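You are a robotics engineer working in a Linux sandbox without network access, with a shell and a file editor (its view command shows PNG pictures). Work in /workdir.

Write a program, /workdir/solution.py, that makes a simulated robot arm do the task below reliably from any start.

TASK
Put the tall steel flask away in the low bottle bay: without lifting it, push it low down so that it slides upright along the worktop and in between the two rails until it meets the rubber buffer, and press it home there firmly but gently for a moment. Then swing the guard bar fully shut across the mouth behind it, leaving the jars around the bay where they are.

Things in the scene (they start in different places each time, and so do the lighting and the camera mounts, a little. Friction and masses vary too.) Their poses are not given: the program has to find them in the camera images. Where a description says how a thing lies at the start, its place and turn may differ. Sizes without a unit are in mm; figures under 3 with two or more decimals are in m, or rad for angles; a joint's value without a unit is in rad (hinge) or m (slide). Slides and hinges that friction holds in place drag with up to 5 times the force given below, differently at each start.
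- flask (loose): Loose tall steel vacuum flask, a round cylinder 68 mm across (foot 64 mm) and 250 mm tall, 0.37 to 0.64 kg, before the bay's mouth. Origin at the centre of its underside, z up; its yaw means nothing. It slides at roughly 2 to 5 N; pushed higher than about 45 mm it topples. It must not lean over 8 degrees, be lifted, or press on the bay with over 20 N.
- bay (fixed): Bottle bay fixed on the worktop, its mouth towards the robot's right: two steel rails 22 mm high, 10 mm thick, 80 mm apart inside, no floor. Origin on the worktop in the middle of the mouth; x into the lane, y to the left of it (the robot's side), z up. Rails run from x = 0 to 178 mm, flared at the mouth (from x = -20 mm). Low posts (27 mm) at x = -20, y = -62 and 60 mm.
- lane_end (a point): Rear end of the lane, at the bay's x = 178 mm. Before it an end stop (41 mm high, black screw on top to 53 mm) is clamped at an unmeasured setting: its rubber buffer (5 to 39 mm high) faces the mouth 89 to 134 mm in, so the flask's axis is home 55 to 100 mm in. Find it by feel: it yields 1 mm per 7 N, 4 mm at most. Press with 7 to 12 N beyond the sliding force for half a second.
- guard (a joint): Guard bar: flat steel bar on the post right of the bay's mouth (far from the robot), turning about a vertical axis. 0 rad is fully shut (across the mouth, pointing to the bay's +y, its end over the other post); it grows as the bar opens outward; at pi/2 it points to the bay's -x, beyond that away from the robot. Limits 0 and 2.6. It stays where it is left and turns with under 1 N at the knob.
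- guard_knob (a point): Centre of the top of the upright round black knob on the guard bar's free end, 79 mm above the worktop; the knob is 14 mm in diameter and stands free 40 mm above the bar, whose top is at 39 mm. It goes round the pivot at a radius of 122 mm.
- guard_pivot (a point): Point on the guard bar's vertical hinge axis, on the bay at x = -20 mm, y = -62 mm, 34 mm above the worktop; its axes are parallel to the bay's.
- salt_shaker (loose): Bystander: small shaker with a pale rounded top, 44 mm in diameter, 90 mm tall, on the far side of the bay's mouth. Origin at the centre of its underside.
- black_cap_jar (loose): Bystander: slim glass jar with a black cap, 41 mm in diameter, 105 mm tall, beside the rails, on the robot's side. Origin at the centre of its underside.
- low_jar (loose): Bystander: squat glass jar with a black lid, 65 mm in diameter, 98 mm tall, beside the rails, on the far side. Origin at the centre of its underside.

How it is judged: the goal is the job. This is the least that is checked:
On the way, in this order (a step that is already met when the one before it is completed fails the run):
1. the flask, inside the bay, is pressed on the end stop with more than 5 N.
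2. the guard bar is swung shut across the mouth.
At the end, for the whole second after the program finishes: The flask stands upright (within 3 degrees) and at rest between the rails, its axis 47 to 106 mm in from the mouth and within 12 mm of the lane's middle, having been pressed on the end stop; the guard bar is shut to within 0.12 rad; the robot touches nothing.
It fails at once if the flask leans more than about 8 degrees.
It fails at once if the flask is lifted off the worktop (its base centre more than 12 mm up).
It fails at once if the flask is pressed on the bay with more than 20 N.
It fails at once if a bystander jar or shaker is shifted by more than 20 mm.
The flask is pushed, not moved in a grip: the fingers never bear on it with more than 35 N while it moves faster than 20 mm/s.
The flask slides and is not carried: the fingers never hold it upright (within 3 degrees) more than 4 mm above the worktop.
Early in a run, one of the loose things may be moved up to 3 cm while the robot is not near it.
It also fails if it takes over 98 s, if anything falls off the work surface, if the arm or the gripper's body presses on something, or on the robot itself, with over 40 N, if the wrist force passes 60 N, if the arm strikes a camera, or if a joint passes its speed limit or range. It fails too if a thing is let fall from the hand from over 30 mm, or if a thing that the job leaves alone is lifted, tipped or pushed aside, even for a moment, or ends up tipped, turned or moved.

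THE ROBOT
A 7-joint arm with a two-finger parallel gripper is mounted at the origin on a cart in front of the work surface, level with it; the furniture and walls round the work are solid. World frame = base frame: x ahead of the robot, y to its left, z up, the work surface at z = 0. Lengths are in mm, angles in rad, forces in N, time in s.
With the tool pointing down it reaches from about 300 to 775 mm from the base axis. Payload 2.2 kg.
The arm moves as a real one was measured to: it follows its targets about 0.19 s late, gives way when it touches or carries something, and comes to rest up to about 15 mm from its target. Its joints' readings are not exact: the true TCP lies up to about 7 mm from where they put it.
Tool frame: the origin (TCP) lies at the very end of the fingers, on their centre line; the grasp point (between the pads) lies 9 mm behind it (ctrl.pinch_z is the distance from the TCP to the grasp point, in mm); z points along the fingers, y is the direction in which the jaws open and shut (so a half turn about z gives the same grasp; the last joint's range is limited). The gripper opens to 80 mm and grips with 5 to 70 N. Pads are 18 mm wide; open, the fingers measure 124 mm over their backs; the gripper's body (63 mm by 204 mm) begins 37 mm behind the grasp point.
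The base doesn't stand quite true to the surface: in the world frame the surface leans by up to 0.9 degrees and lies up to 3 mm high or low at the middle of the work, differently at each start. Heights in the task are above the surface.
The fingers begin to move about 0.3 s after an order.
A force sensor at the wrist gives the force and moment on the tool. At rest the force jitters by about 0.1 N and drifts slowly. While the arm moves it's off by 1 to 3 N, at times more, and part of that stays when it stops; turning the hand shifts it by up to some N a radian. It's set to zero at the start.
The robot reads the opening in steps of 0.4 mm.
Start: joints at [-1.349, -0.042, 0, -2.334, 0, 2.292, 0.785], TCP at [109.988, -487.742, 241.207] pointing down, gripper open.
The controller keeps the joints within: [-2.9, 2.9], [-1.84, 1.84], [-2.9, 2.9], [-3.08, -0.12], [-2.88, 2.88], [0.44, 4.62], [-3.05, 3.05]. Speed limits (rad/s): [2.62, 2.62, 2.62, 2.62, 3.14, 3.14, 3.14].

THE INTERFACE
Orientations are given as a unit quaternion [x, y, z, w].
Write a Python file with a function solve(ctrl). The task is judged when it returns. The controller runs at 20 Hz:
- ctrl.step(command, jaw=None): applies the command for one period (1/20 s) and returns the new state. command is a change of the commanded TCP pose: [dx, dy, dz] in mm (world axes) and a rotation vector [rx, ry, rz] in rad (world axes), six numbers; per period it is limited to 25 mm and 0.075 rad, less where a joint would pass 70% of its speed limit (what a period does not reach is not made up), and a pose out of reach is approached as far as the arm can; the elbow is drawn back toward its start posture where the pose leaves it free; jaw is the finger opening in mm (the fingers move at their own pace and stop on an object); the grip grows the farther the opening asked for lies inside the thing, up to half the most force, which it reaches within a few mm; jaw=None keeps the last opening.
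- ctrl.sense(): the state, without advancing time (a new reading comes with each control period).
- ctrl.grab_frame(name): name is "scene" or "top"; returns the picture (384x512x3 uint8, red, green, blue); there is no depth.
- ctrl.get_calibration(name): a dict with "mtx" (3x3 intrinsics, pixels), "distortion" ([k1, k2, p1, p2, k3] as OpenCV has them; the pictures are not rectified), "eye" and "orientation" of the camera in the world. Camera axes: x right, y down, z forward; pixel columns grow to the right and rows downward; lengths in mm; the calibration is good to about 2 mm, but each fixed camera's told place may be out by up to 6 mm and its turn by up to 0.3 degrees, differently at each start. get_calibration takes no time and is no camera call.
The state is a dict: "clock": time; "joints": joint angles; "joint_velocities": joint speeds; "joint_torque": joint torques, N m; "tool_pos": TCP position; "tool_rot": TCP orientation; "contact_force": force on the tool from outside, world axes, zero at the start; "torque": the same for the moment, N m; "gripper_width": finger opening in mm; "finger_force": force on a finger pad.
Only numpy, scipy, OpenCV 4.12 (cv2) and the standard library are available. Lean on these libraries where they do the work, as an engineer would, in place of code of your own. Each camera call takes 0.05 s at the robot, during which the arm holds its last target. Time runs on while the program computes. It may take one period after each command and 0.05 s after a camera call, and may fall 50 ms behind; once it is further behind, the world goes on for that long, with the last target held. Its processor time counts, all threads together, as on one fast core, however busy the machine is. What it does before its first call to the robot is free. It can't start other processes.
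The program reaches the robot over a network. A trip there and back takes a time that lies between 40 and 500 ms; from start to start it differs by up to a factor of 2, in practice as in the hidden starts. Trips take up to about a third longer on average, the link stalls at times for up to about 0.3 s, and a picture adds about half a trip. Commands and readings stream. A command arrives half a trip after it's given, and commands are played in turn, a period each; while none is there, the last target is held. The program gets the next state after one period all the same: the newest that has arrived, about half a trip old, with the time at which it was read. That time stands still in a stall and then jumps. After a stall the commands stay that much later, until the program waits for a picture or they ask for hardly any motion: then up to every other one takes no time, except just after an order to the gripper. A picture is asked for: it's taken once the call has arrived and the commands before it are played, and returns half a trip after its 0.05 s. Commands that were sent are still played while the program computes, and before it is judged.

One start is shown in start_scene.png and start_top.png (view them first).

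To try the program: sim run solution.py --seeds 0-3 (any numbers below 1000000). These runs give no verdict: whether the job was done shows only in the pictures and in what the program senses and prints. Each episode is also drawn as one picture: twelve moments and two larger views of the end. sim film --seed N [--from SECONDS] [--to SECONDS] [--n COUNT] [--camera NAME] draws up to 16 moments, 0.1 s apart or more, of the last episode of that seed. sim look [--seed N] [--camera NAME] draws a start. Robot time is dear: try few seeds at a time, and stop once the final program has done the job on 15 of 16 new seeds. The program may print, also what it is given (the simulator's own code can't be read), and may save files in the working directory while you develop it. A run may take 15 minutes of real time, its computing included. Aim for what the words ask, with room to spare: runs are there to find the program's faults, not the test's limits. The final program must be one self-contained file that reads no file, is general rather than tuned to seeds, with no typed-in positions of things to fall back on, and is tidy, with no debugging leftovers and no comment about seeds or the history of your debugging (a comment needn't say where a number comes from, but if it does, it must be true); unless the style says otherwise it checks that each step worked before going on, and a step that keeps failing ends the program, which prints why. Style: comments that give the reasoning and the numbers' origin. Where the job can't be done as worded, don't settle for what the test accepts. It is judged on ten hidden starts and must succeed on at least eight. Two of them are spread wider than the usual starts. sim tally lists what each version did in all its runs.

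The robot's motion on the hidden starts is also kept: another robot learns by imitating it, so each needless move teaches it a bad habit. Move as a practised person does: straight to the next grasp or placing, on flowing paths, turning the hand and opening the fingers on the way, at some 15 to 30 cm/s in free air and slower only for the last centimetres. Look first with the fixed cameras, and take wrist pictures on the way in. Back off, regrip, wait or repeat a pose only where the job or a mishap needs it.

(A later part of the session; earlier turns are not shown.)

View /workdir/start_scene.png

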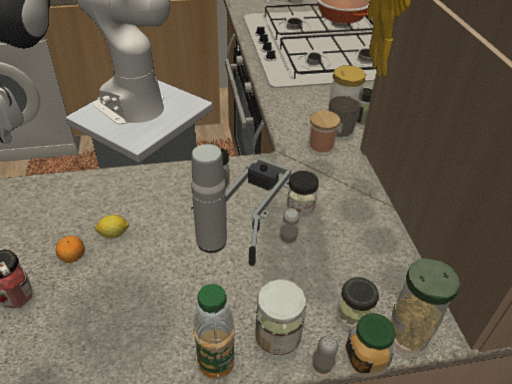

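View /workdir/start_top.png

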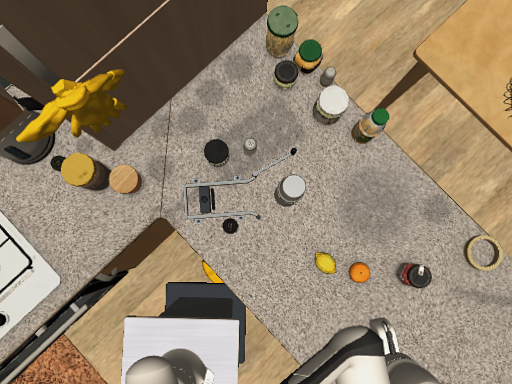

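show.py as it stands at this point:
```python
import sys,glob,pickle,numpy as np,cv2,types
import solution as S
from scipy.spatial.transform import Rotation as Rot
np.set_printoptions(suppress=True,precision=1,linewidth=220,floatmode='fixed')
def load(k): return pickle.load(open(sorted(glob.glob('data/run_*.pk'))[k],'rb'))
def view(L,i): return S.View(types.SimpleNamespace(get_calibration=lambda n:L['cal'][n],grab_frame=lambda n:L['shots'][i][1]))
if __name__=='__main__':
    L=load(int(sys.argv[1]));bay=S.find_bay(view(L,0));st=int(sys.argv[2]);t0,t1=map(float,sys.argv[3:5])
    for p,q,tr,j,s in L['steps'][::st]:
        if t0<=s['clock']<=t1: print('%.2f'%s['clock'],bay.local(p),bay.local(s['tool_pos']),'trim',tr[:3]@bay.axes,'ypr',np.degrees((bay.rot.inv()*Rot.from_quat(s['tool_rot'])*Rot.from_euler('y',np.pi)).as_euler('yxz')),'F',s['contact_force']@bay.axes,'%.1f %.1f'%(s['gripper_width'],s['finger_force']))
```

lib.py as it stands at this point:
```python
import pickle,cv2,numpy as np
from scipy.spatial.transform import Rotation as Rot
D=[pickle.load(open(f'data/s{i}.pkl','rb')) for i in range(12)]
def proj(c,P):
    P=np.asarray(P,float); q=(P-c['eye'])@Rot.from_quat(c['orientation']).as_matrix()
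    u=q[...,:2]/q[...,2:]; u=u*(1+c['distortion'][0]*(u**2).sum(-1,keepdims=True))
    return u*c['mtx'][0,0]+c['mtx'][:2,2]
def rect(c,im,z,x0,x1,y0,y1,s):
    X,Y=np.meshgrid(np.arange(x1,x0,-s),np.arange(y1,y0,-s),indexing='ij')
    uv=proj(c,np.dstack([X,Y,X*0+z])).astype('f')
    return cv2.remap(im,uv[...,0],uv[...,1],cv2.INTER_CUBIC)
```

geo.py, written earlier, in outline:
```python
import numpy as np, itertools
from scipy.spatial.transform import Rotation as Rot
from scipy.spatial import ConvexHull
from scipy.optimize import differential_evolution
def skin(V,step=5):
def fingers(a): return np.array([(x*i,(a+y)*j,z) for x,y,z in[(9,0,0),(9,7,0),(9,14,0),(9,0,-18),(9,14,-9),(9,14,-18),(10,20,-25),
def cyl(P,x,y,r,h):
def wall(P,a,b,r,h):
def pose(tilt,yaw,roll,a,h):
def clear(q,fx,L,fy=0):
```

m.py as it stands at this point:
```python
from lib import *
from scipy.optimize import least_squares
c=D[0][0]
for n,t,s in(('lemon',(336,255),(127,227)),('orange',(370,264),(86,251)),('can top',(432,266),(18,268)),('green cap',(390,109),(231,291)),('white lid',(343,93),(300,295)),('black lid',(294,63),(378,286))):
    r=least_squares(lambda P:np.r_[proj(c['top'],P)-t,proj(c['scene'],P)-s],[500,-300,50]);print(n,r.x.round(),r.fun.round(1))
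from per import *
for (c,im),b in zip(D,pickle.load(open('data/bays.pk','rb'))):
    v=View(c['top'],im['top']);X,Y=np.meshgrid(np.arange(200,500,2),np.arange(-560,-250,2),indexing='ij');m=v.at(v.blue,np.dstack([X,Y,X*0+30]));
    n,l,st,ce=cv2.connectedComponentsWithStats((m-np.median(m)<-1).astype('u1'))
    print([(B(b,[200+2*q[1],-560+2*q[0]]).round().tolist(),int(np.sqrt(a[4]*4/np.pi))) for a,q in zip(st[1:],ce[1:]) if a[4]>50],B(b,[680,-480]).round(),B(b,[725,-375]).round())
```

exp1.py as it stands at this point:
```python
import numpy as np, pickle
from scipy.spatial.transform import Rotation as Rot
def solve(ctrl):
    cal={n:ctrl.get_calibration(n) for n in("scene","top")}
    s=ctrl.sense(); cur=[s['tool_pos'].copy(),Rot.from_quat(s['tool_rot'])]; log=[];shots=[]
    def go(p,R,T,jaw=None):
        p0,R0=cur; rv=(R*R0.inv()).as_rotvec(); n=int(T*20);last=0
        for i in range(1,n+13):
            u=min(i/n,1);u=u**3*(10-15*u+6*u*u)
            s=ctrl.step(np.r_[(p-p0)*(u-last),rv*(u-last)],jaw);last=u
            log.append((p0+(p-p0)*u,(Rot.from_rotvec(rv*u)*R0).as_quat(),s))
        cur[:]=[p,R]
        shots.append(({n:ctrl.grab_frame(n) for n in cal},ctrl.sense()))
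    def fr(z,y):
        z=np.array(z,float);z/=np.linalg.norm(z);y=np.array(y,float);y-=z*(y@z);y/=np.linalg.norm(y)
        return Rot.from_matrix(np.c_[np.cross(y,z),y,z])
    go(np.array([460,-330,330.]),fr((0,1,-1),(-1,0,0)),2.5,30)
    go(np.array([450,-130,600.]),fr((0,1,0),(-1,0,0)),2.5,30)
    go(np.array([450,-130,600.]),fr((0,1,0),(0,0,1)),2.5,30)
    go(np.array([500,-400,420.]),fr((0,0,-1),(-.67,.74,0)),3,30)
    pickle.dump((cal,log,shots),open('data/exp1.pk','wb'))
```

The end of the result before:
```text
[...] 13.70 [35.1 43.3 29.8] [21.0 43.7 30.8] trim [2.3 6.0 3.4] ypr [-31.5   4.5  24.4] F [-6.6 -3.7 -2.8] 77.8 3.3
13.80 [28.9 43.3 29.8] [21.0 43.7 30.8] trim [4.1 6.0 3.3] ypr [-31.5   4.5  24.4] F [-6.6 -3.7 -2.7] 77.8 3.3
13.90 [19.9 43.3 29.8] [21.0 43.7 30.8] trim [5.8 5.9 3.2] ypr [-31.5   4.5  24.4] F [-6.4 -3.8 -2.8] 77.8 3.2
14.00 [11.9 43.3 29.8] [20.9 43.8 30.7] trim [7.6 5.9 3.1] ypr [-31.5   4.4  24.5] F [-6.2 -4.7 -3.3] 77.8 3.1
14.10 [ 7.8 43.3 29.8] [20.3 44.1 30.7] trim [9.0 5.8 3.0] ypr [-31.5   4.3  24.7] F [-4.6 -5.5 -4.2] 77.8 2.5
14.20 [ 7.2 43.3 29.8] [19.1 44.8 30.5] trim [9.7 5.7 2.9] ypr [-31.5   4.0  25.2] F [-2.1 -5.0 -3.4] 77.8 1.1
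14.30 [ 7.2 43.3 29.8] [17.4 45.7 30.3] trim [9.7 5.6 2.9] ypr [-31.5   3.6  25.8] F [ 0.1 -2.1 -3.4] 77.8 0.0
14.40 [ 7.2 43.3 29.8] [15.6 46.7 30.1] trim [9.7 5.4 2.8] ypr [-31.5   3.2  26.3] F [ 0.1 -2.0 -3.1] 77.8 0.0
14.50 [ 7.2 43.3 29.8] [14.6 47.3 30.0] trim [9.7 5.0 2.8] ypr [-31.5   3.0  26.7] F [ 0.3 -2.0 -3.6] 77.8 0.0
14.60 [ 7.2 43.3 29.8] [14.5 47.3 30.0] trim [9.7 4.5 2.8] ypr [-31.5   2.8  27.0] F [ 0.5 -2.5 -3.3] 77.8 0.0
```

```bash
cd /workdir; cat > shots.py <<'E'
from show import *
from lib import proj
rows=[]
for k in map(int,sys.argv[1].split(',')):
    L=load(k);o=[]
    for i in map(int,sys.argv[2].split(',')):
        n,im,s,_=L['shots'][i];R=Rot.from_quat(s['tool_rot']);T=lambda P:R.apply(P)+s['tool_pos'];f=float(sys.argv[3]);w=int(sys.argv[4])
        c=proj(L['cal'][n],T([0,0,0]));M=np.array([[f,0,w/2-f*c[0]],[0,f,w/2-f*c[1]]]);a=cv2.warpAffine(im[:,:,::-1].copy(),M,(w,w),flags=cv2.INTER_CUBIC)
        h=s['gripper_width']/2
        for P in [(-9,j*(h+y),z) for j in(1,-1) for y in(0,9) for z in(0,-18)]+[(-19,95,-46),(-19,-95,-46)]: cv2.circle(a,tuple(int(v) for v in M@np.r_[proj(L['cal'][n],T(P)),1]),1,(0,0,255),-1)
        o.append(a)
    rows.append(np.hstack(o))
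if len(o)==1:
    rows+=[rows[0]*0]*(-len(rows)%4);rows=[np.hstack(rows[i:i+4]) for i in range(0,len(rows),4)]
cv2.imwrite('pics/z.png',np.vstack(rows))
E
python3 shots.py -1 1,2,3 5 640
```

View /workdir/pics/z.png

View /workdir/pics/film_14_1.png

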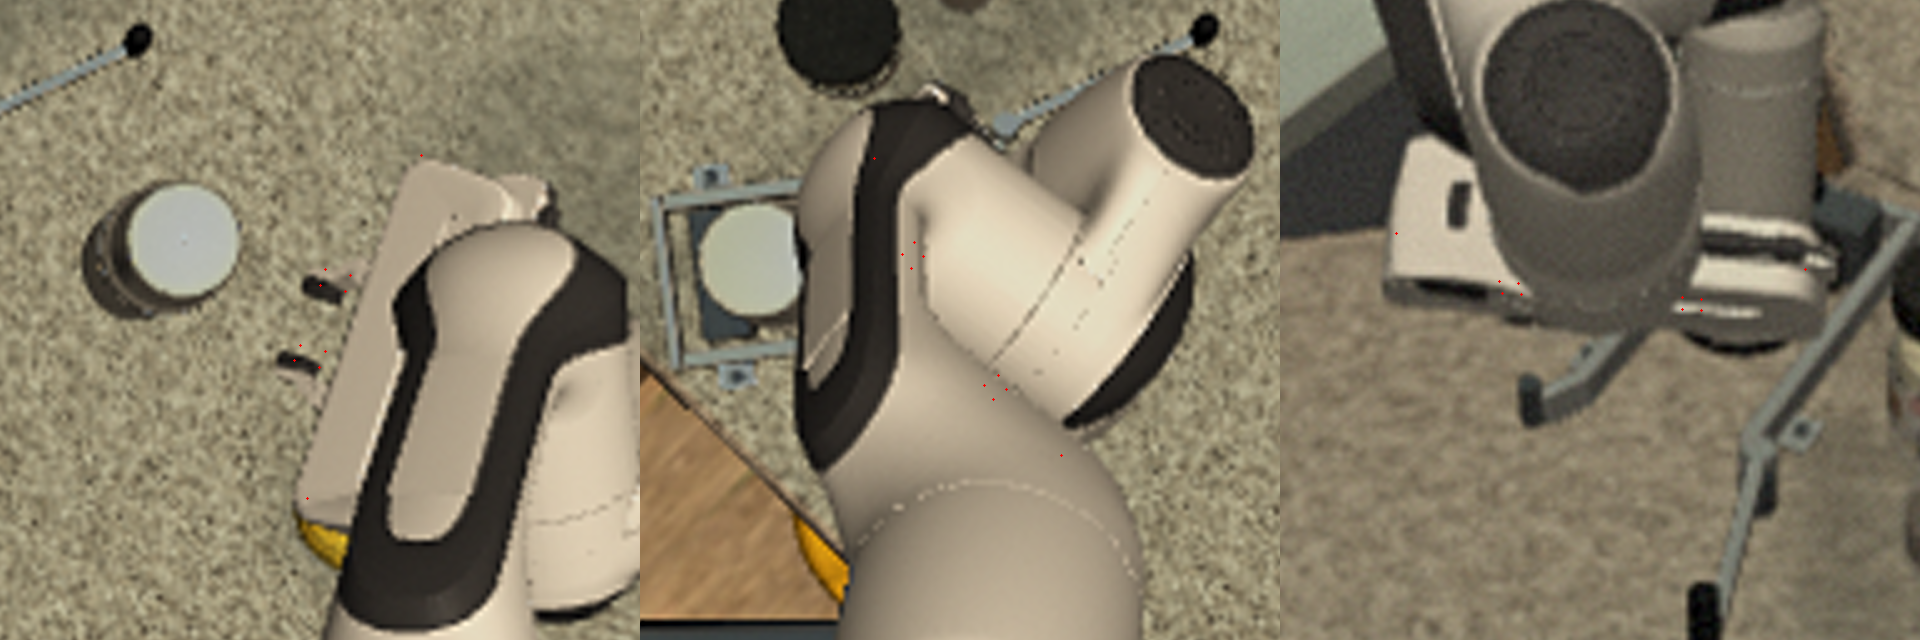

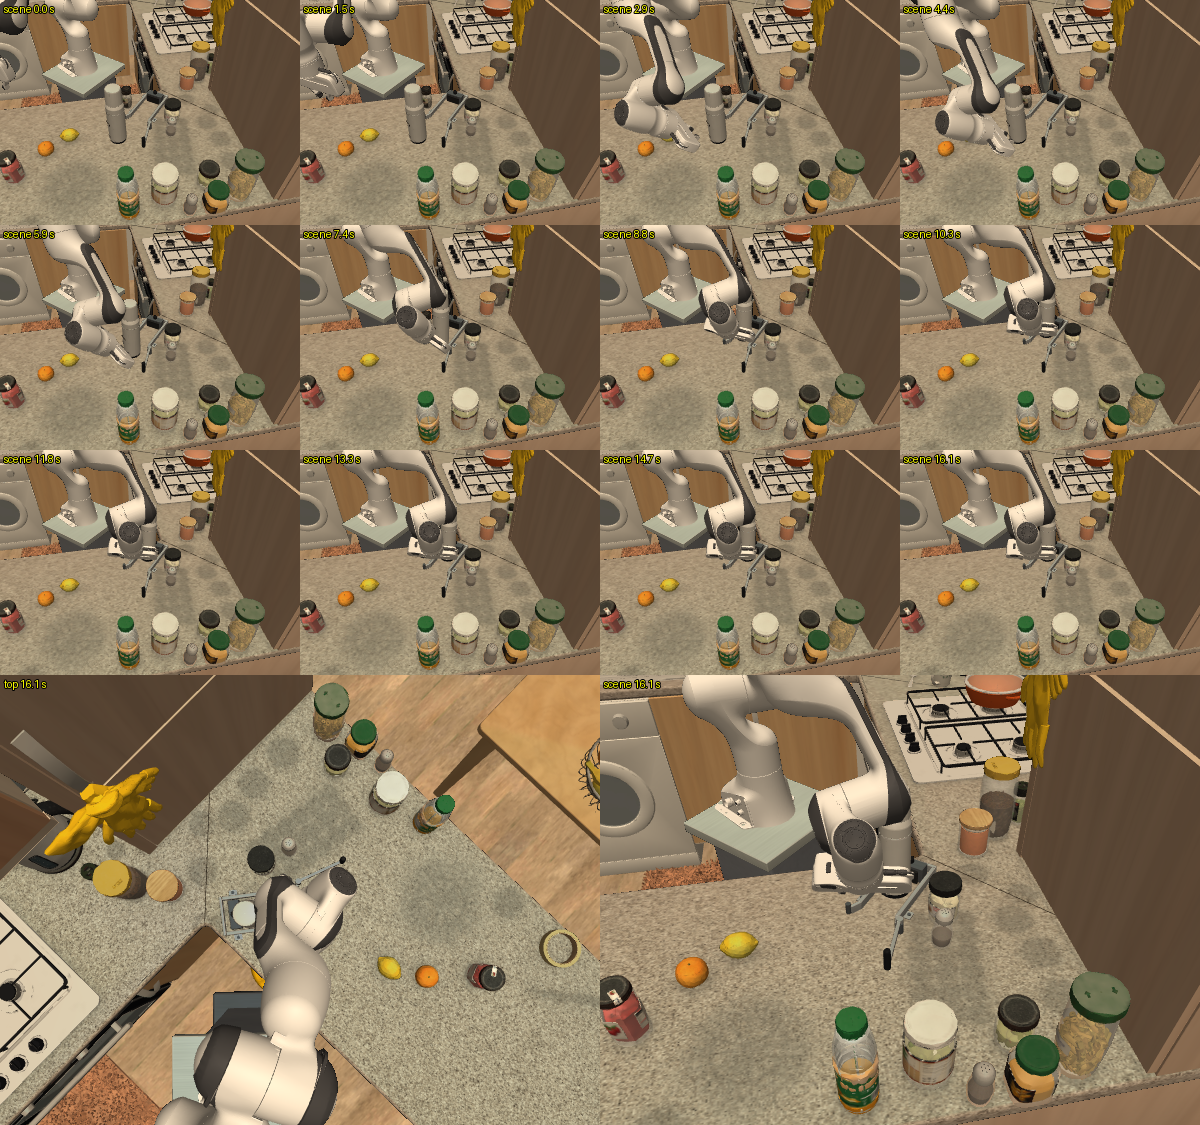

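```bash
cd /workdir; cat > fk.py <<'E'
from show import *
DH=[(0,333,0),(0,0,-90),(0,316,90),(82.5,0,90),(-82.5,384,-90),(0,0,90),(88,0,90)]
def fk(q):
    T=np.eye(4);o=[]
    for (a,d,al),t in zip(DH,q):
        M=np.eye(4);R=Rot.from_euler('x',al,degrees=True);M[:3,:3]=(R*Rot.from_euler('z',t)).as_matrix();M[:3,3]=np.array([a,0,0])+R.apply([0,0,d]);T=T@M;o.append(T)
    return o
r=S.ring(1,24)
L5=np.vstack([r[:,[0,2,1]]*k+[0,y,0] for y,k in((40,55),(70,55),(100,52),(120,42),(130,25))]+[r*35+[0,85,z] for z in range(-160,-20,20)]+[r*57+[0,0,z] for z in range(-260,-200,20)])
L6=np.vstack([r*50+[0,0,z] for z in range(-50,56,15)]+[r*45+[0,0,0] for z in[0]])
def tr(T,P): return P@T[:3,:3].T+T[:3,3]
if __name__=='__main__':
    from geo import cyl
    L=load(-1);bay=S.find_bay(view(L,0))
    s=L['steps'][-1][-1];print(tr(fk(s['joints'])[6],np.array([0,0,219.2])),s['tool_pos'],s['joints'])
    for p,q,t,j,s in L['steps'][80::10]:
        T=fk(s['joints']);R=Rot.from_quat(s['tool_rot']);f=bay.local(s['tool_pos']+R.apply([-9,-s['gripper_width']/2-7,0]))+[33,0,0]
        P=bay.local(np.vstack([tr(T[4],L5),tr(T[5],L6)]));print(s['clock'],f,round(cyl(P,f[0],f[1],30,250)),P[:,2].min().round())
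    from lib import proj
    n,im,s,_=L['shots'][2];a=cv2.resize(im[:,:,::-1],None,fx=2,fy=2);T=fk(s['joints']);o=[]
    for i in(2,3):
        n,im,s,_=L['shots'][i];a=cv2.resize(im[:,:,::-1],None,fx=2,fy=2)
        for u in proj(L['cal'][n],np.vstack([tr(T[4],L5),tr(T[5],L6)])): cv2.circle(a,tuple((u*2).astype(int)),1,(0,0,255),-1)
        o.append(a[:600,200:800])
    cv2.imwrite('pics/z.png',np.hstack(o))
E
python3 fk.py
```

View /workdir/pics/z.png

```text
[ 420.0 -140.8   30.0] [ 420.0 -140.8   30.0] [-0.6  0.5  0.2 -2.2  0.2  2.2  1.2]
4.8333 [-129.7   11.0   30.1] 16 164.0
5.3333 [-97.9   1.3  29.8] 9 167.0
5.8333 [-66.4  -5.4  29.8] 3 172.0
6.3333 [-33.3 -11.3  29.6] 0 178.0
6.8333 [ -3.5 -15.5  29.7] -5 185.0
7.3333 [  7.7 -12.1  31.9] -7 192.0
7.8333 [21.7 -9.1 32.0] -8 194.0
8.3333 [35.5 -5.1 31.1] -8 195.0
8.8333 [47.3 -3.3 31.6] -10 197.0
9.3333 [59.9 -0.4 31.8] -12 198.0
9.8333 [67.1  0.5 31.6] -13 199.0
10.3333 [70.6  1.9 31.7] -13 200.0
10.8333 [75.7  4.2 31.1] -14 200.0
11.3333 [78.6  4.9 31.2] -14 201.0
11.8333 [79.4  4.8 31.5] -14 201.0
12.3333 [80.0  4.8 31.7] -14 202.0
12.8333 [80.0  4.8 31.8] -14 202.0
14.0 [80.0  5.0 31.9] -14 202.0
14.5 [75.2  9.5 32.3] -12 202.0
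```

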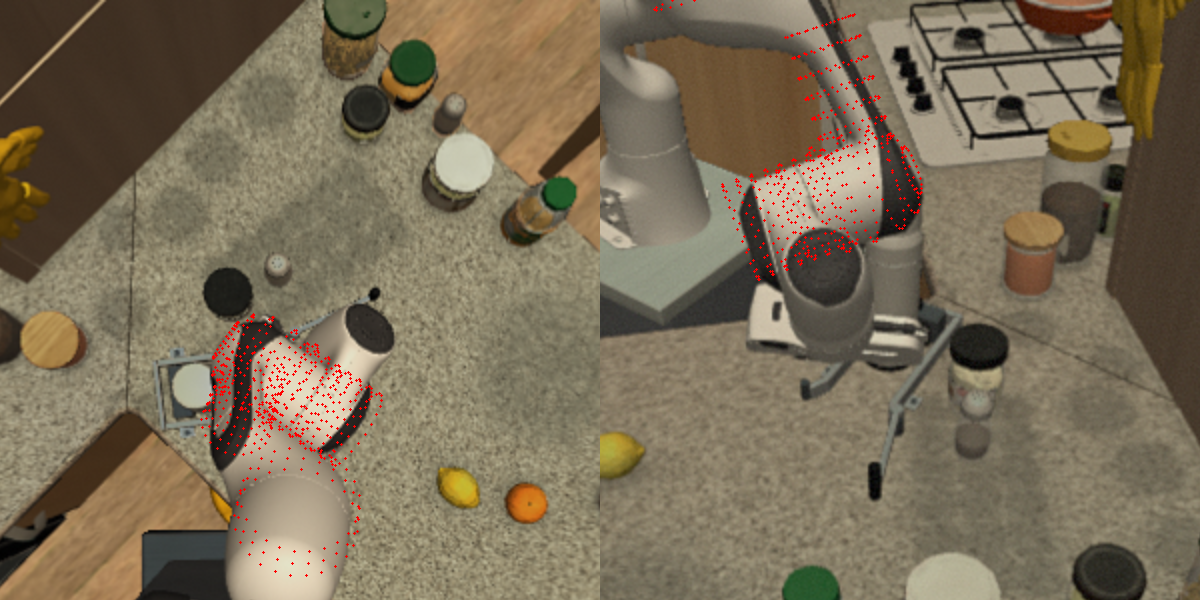

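```bash
cd /workdir; cat > m.py <<'E'
from fk import *
from lib import proj
L=load(-1);cal,log,shots=pickle.load(open('data/exp1.pk','rb'))
V=[(L['cal'][n],im,s) for n,im,s,_ in L['shots'][1:]]+[(cal[n],im[n],s) for im,s in shots for n in cal]
o=[]
for i,(c,im,s) in enumerate(V):
    T=fk(s['joints'])[4];d=(c['eye']-tr(T,np.array([0,90,0.])))@T[:3,:3];d/=np.linalg.norm(d);print(i,d.round(2).tolist())
    if abs(d[1])<.45:
        u=np.cross([0,1,0],d);u/=np.linalg.norm(u);u*=np.sign(u[2]);Y,U=np.meshgrid(np.arange(-80,160,1/2.5),np.arange(-140,100,1/2.5))
        uv=proj(c,tr(T,Y[...,None]*[0,1,0]+U[...,None]*u)).astype('f');a=cv2.remap(im[:,:,::-1].copy(),uv[...,0],uv[...,1],cv2.INTER_CUBIC)
        for x in range(-80,160,20): a[::4,int((x+80)*2.5)]=(0,0,255) if x else (0,255,0)
        for y in range(-140,100,20): a[int((y+140)*2.5),::4]=(0,0,255) if y else (0,255,0)
        cv2.putText(a,f'{i} u={u.round(1)} d={d.round(1)}',(5,20),0,.6,(255,255,0),2);o.append(a)
o+=[o[0]*0]*(-len(o)%3)
cv2.imwrite('pics/z.png',np.vstack([np.hstack(o[i:i+3]) for i in range(0,len(o),3)]))
E
python3 m.py
```

View /workdir/pics/z.png

```text
0 [-0.24, 0.45, -0.86]
1 [-0.39, 0.11, -0.91]
2 [-0.97, -0.18, -0.17]
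3 [-0.53, 0.35, 0.77]
4 [-0.63, 0.53, -0.57]
5 [-0.06, 0.33, 0.94]
6 [-0.0, 0.92, -0.4]
7 [0.17, 0.55, 0.82]
8 [-0.18, 0.83, -0.53]
9 [-0.45, -0.06, 0.89]
10 [-0.91, 0.05, -0.42]
```

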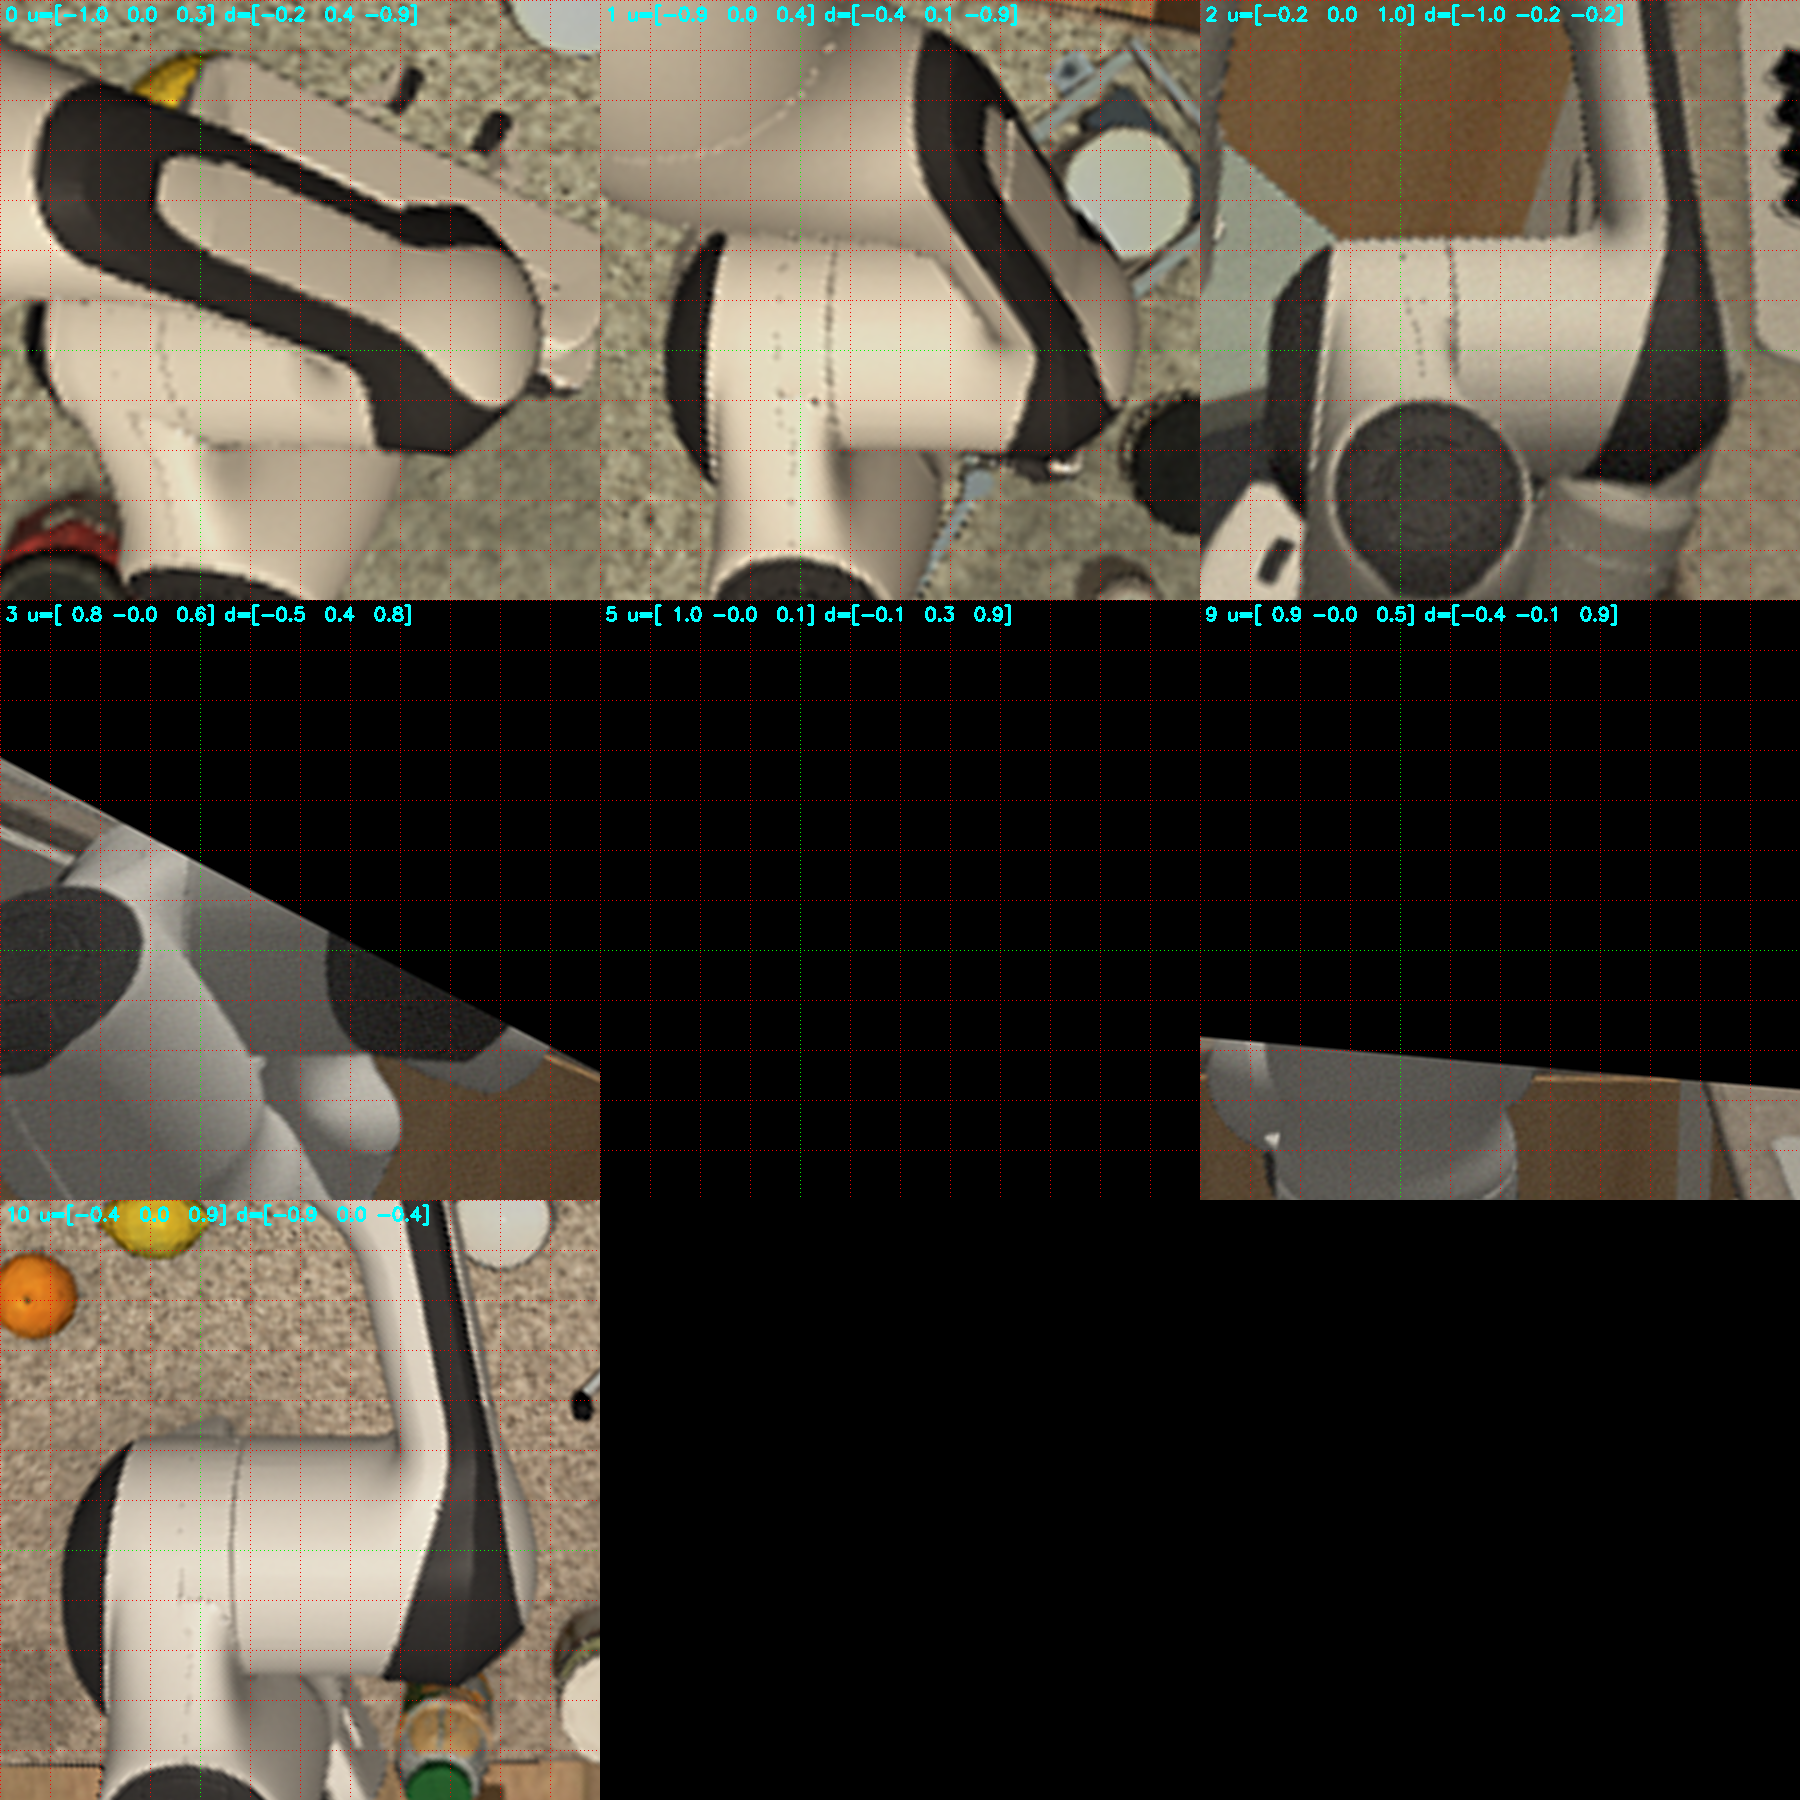

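```bash
cd /workdir; cat > wr.py <<'E'
from fk import *
def unit(v): return v/np.linalg.norm(v,axis=-1,keepdims=True)
def wrist(pos,z,swivel):
    sh=np.array([0,0,333.]);a,b=np.hypot(316,82.5),np.hypot(384,82.5)
    j7=pos-219.2*z-sh;W=j7-88*unit(j7*[1,1,0])
    for _ in range(3):
        d=np.linalg.norm(W,axis=-1,keepdims=True);u=W/d;side=unit(np.cross([0,0,1],u));up=np.cross(u,side)
        t=np.arccos(np.clip((d*d+b*b-a*a)/(2*d*b),-1,1))+np.arctan2(82.5,384)*SG
        fore=u*np.cos(t)-np.sin(t)*(up*np.cos(swivel)+side*np.sin(swivel))
        ax=unit(np.cross(z,fore));W=j7-88*np.cross(ax,z)
    return W+sh,ax
SG=1
if __name__=='__main__':
  for k in map(int,sys.argv[1:]):
    L=load(k)
    for p,q,t,j,s in L['steps'][50::25]:
        T=fk(s['joints'])[4];z=Rot.from_quat(s['tool_rot']).apply([0,0,1]);tru=tr(T,np.array([0,84,0.]))
        print(s['joints'].round(2).tolist(),[(lambda W,ax:W-84*ax-tru)(*wrist(s['tool_pos'],z,sw)) for sw in(0,-.1,-.2)])
E
python3 wr.py -1
```

```text
[-1.11, 0.66, 0.24, -1.84, 0.48, 2.0, 1.53] [array([ 9.9, -4.2, -0.9]), array([ 3.5, -1.4, -0.2]), array([-3.7,  1.4,  0.2])]
[-1.09, 0.75, 0.3, -1.87, 0.52, 2.12, 1.53] [array([13.9, -6.2, -1.6]), array([ 7.8, -3.3, -0.7]), array([ 0.8, -0.3, -0.1])]
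[-0.98, 0.66, 0.32, -2.02, 0.51, 2.22, 1.61] [array([15.4, -4.9, -1.8]), array([ 8.2, -2.4, -0.8]), array([-0.1,  0.0,  0.0])]
[-0.82, 0.59, 0.3, -2.09, 0.35, 2.23, 1.74] [array([15.9, -0.5, -2.1]), array([ 6.8,  0.0, -0.8]), array([-3.3, -0.1,  0.3])]
[-0.76, 0.56, 0.29, -2.14, 0.25, 2.21, 1.51] [array([15.1,  1.8, -2.8]), array([ 5.3,  0.8, -0.9]), array([-5.1, -1.0,  0.7])]
[-0.69, 0.54, 0.26, -2.15, 0.17, 2.18, 1.28] [array([13.2,  3.3, -3.0]), array([ 3.3,  1.0, -0.7]), array([-6.9, -2.3,  1.3])]
[-0.63, 0.52, 0.22, -2.17, 0.17, 2.18, 1.27] [array([10.9,  3.0, -2.7]), array([ 1.0,  0.3, -0.2]), array([-9.2, -3.4,  1.9])]
[-0.59, 0.51, 0.19, -2.18, 0.2, 2.18, 1.27] [array([ 9.3,  2.6, -2.3]), array([-0.7, -0.2,  0.2]), array([-10.8,  -3.9,   2.3])]
[-0.57, 0.51, 0.17, -2.18, 0.21, 2.18, 1.26] [array([ 8.2,  2.2, -2.1]), array([-1.7, -0.5,  0.4]), array([-11.9,  -4.3,   2.5])]
```

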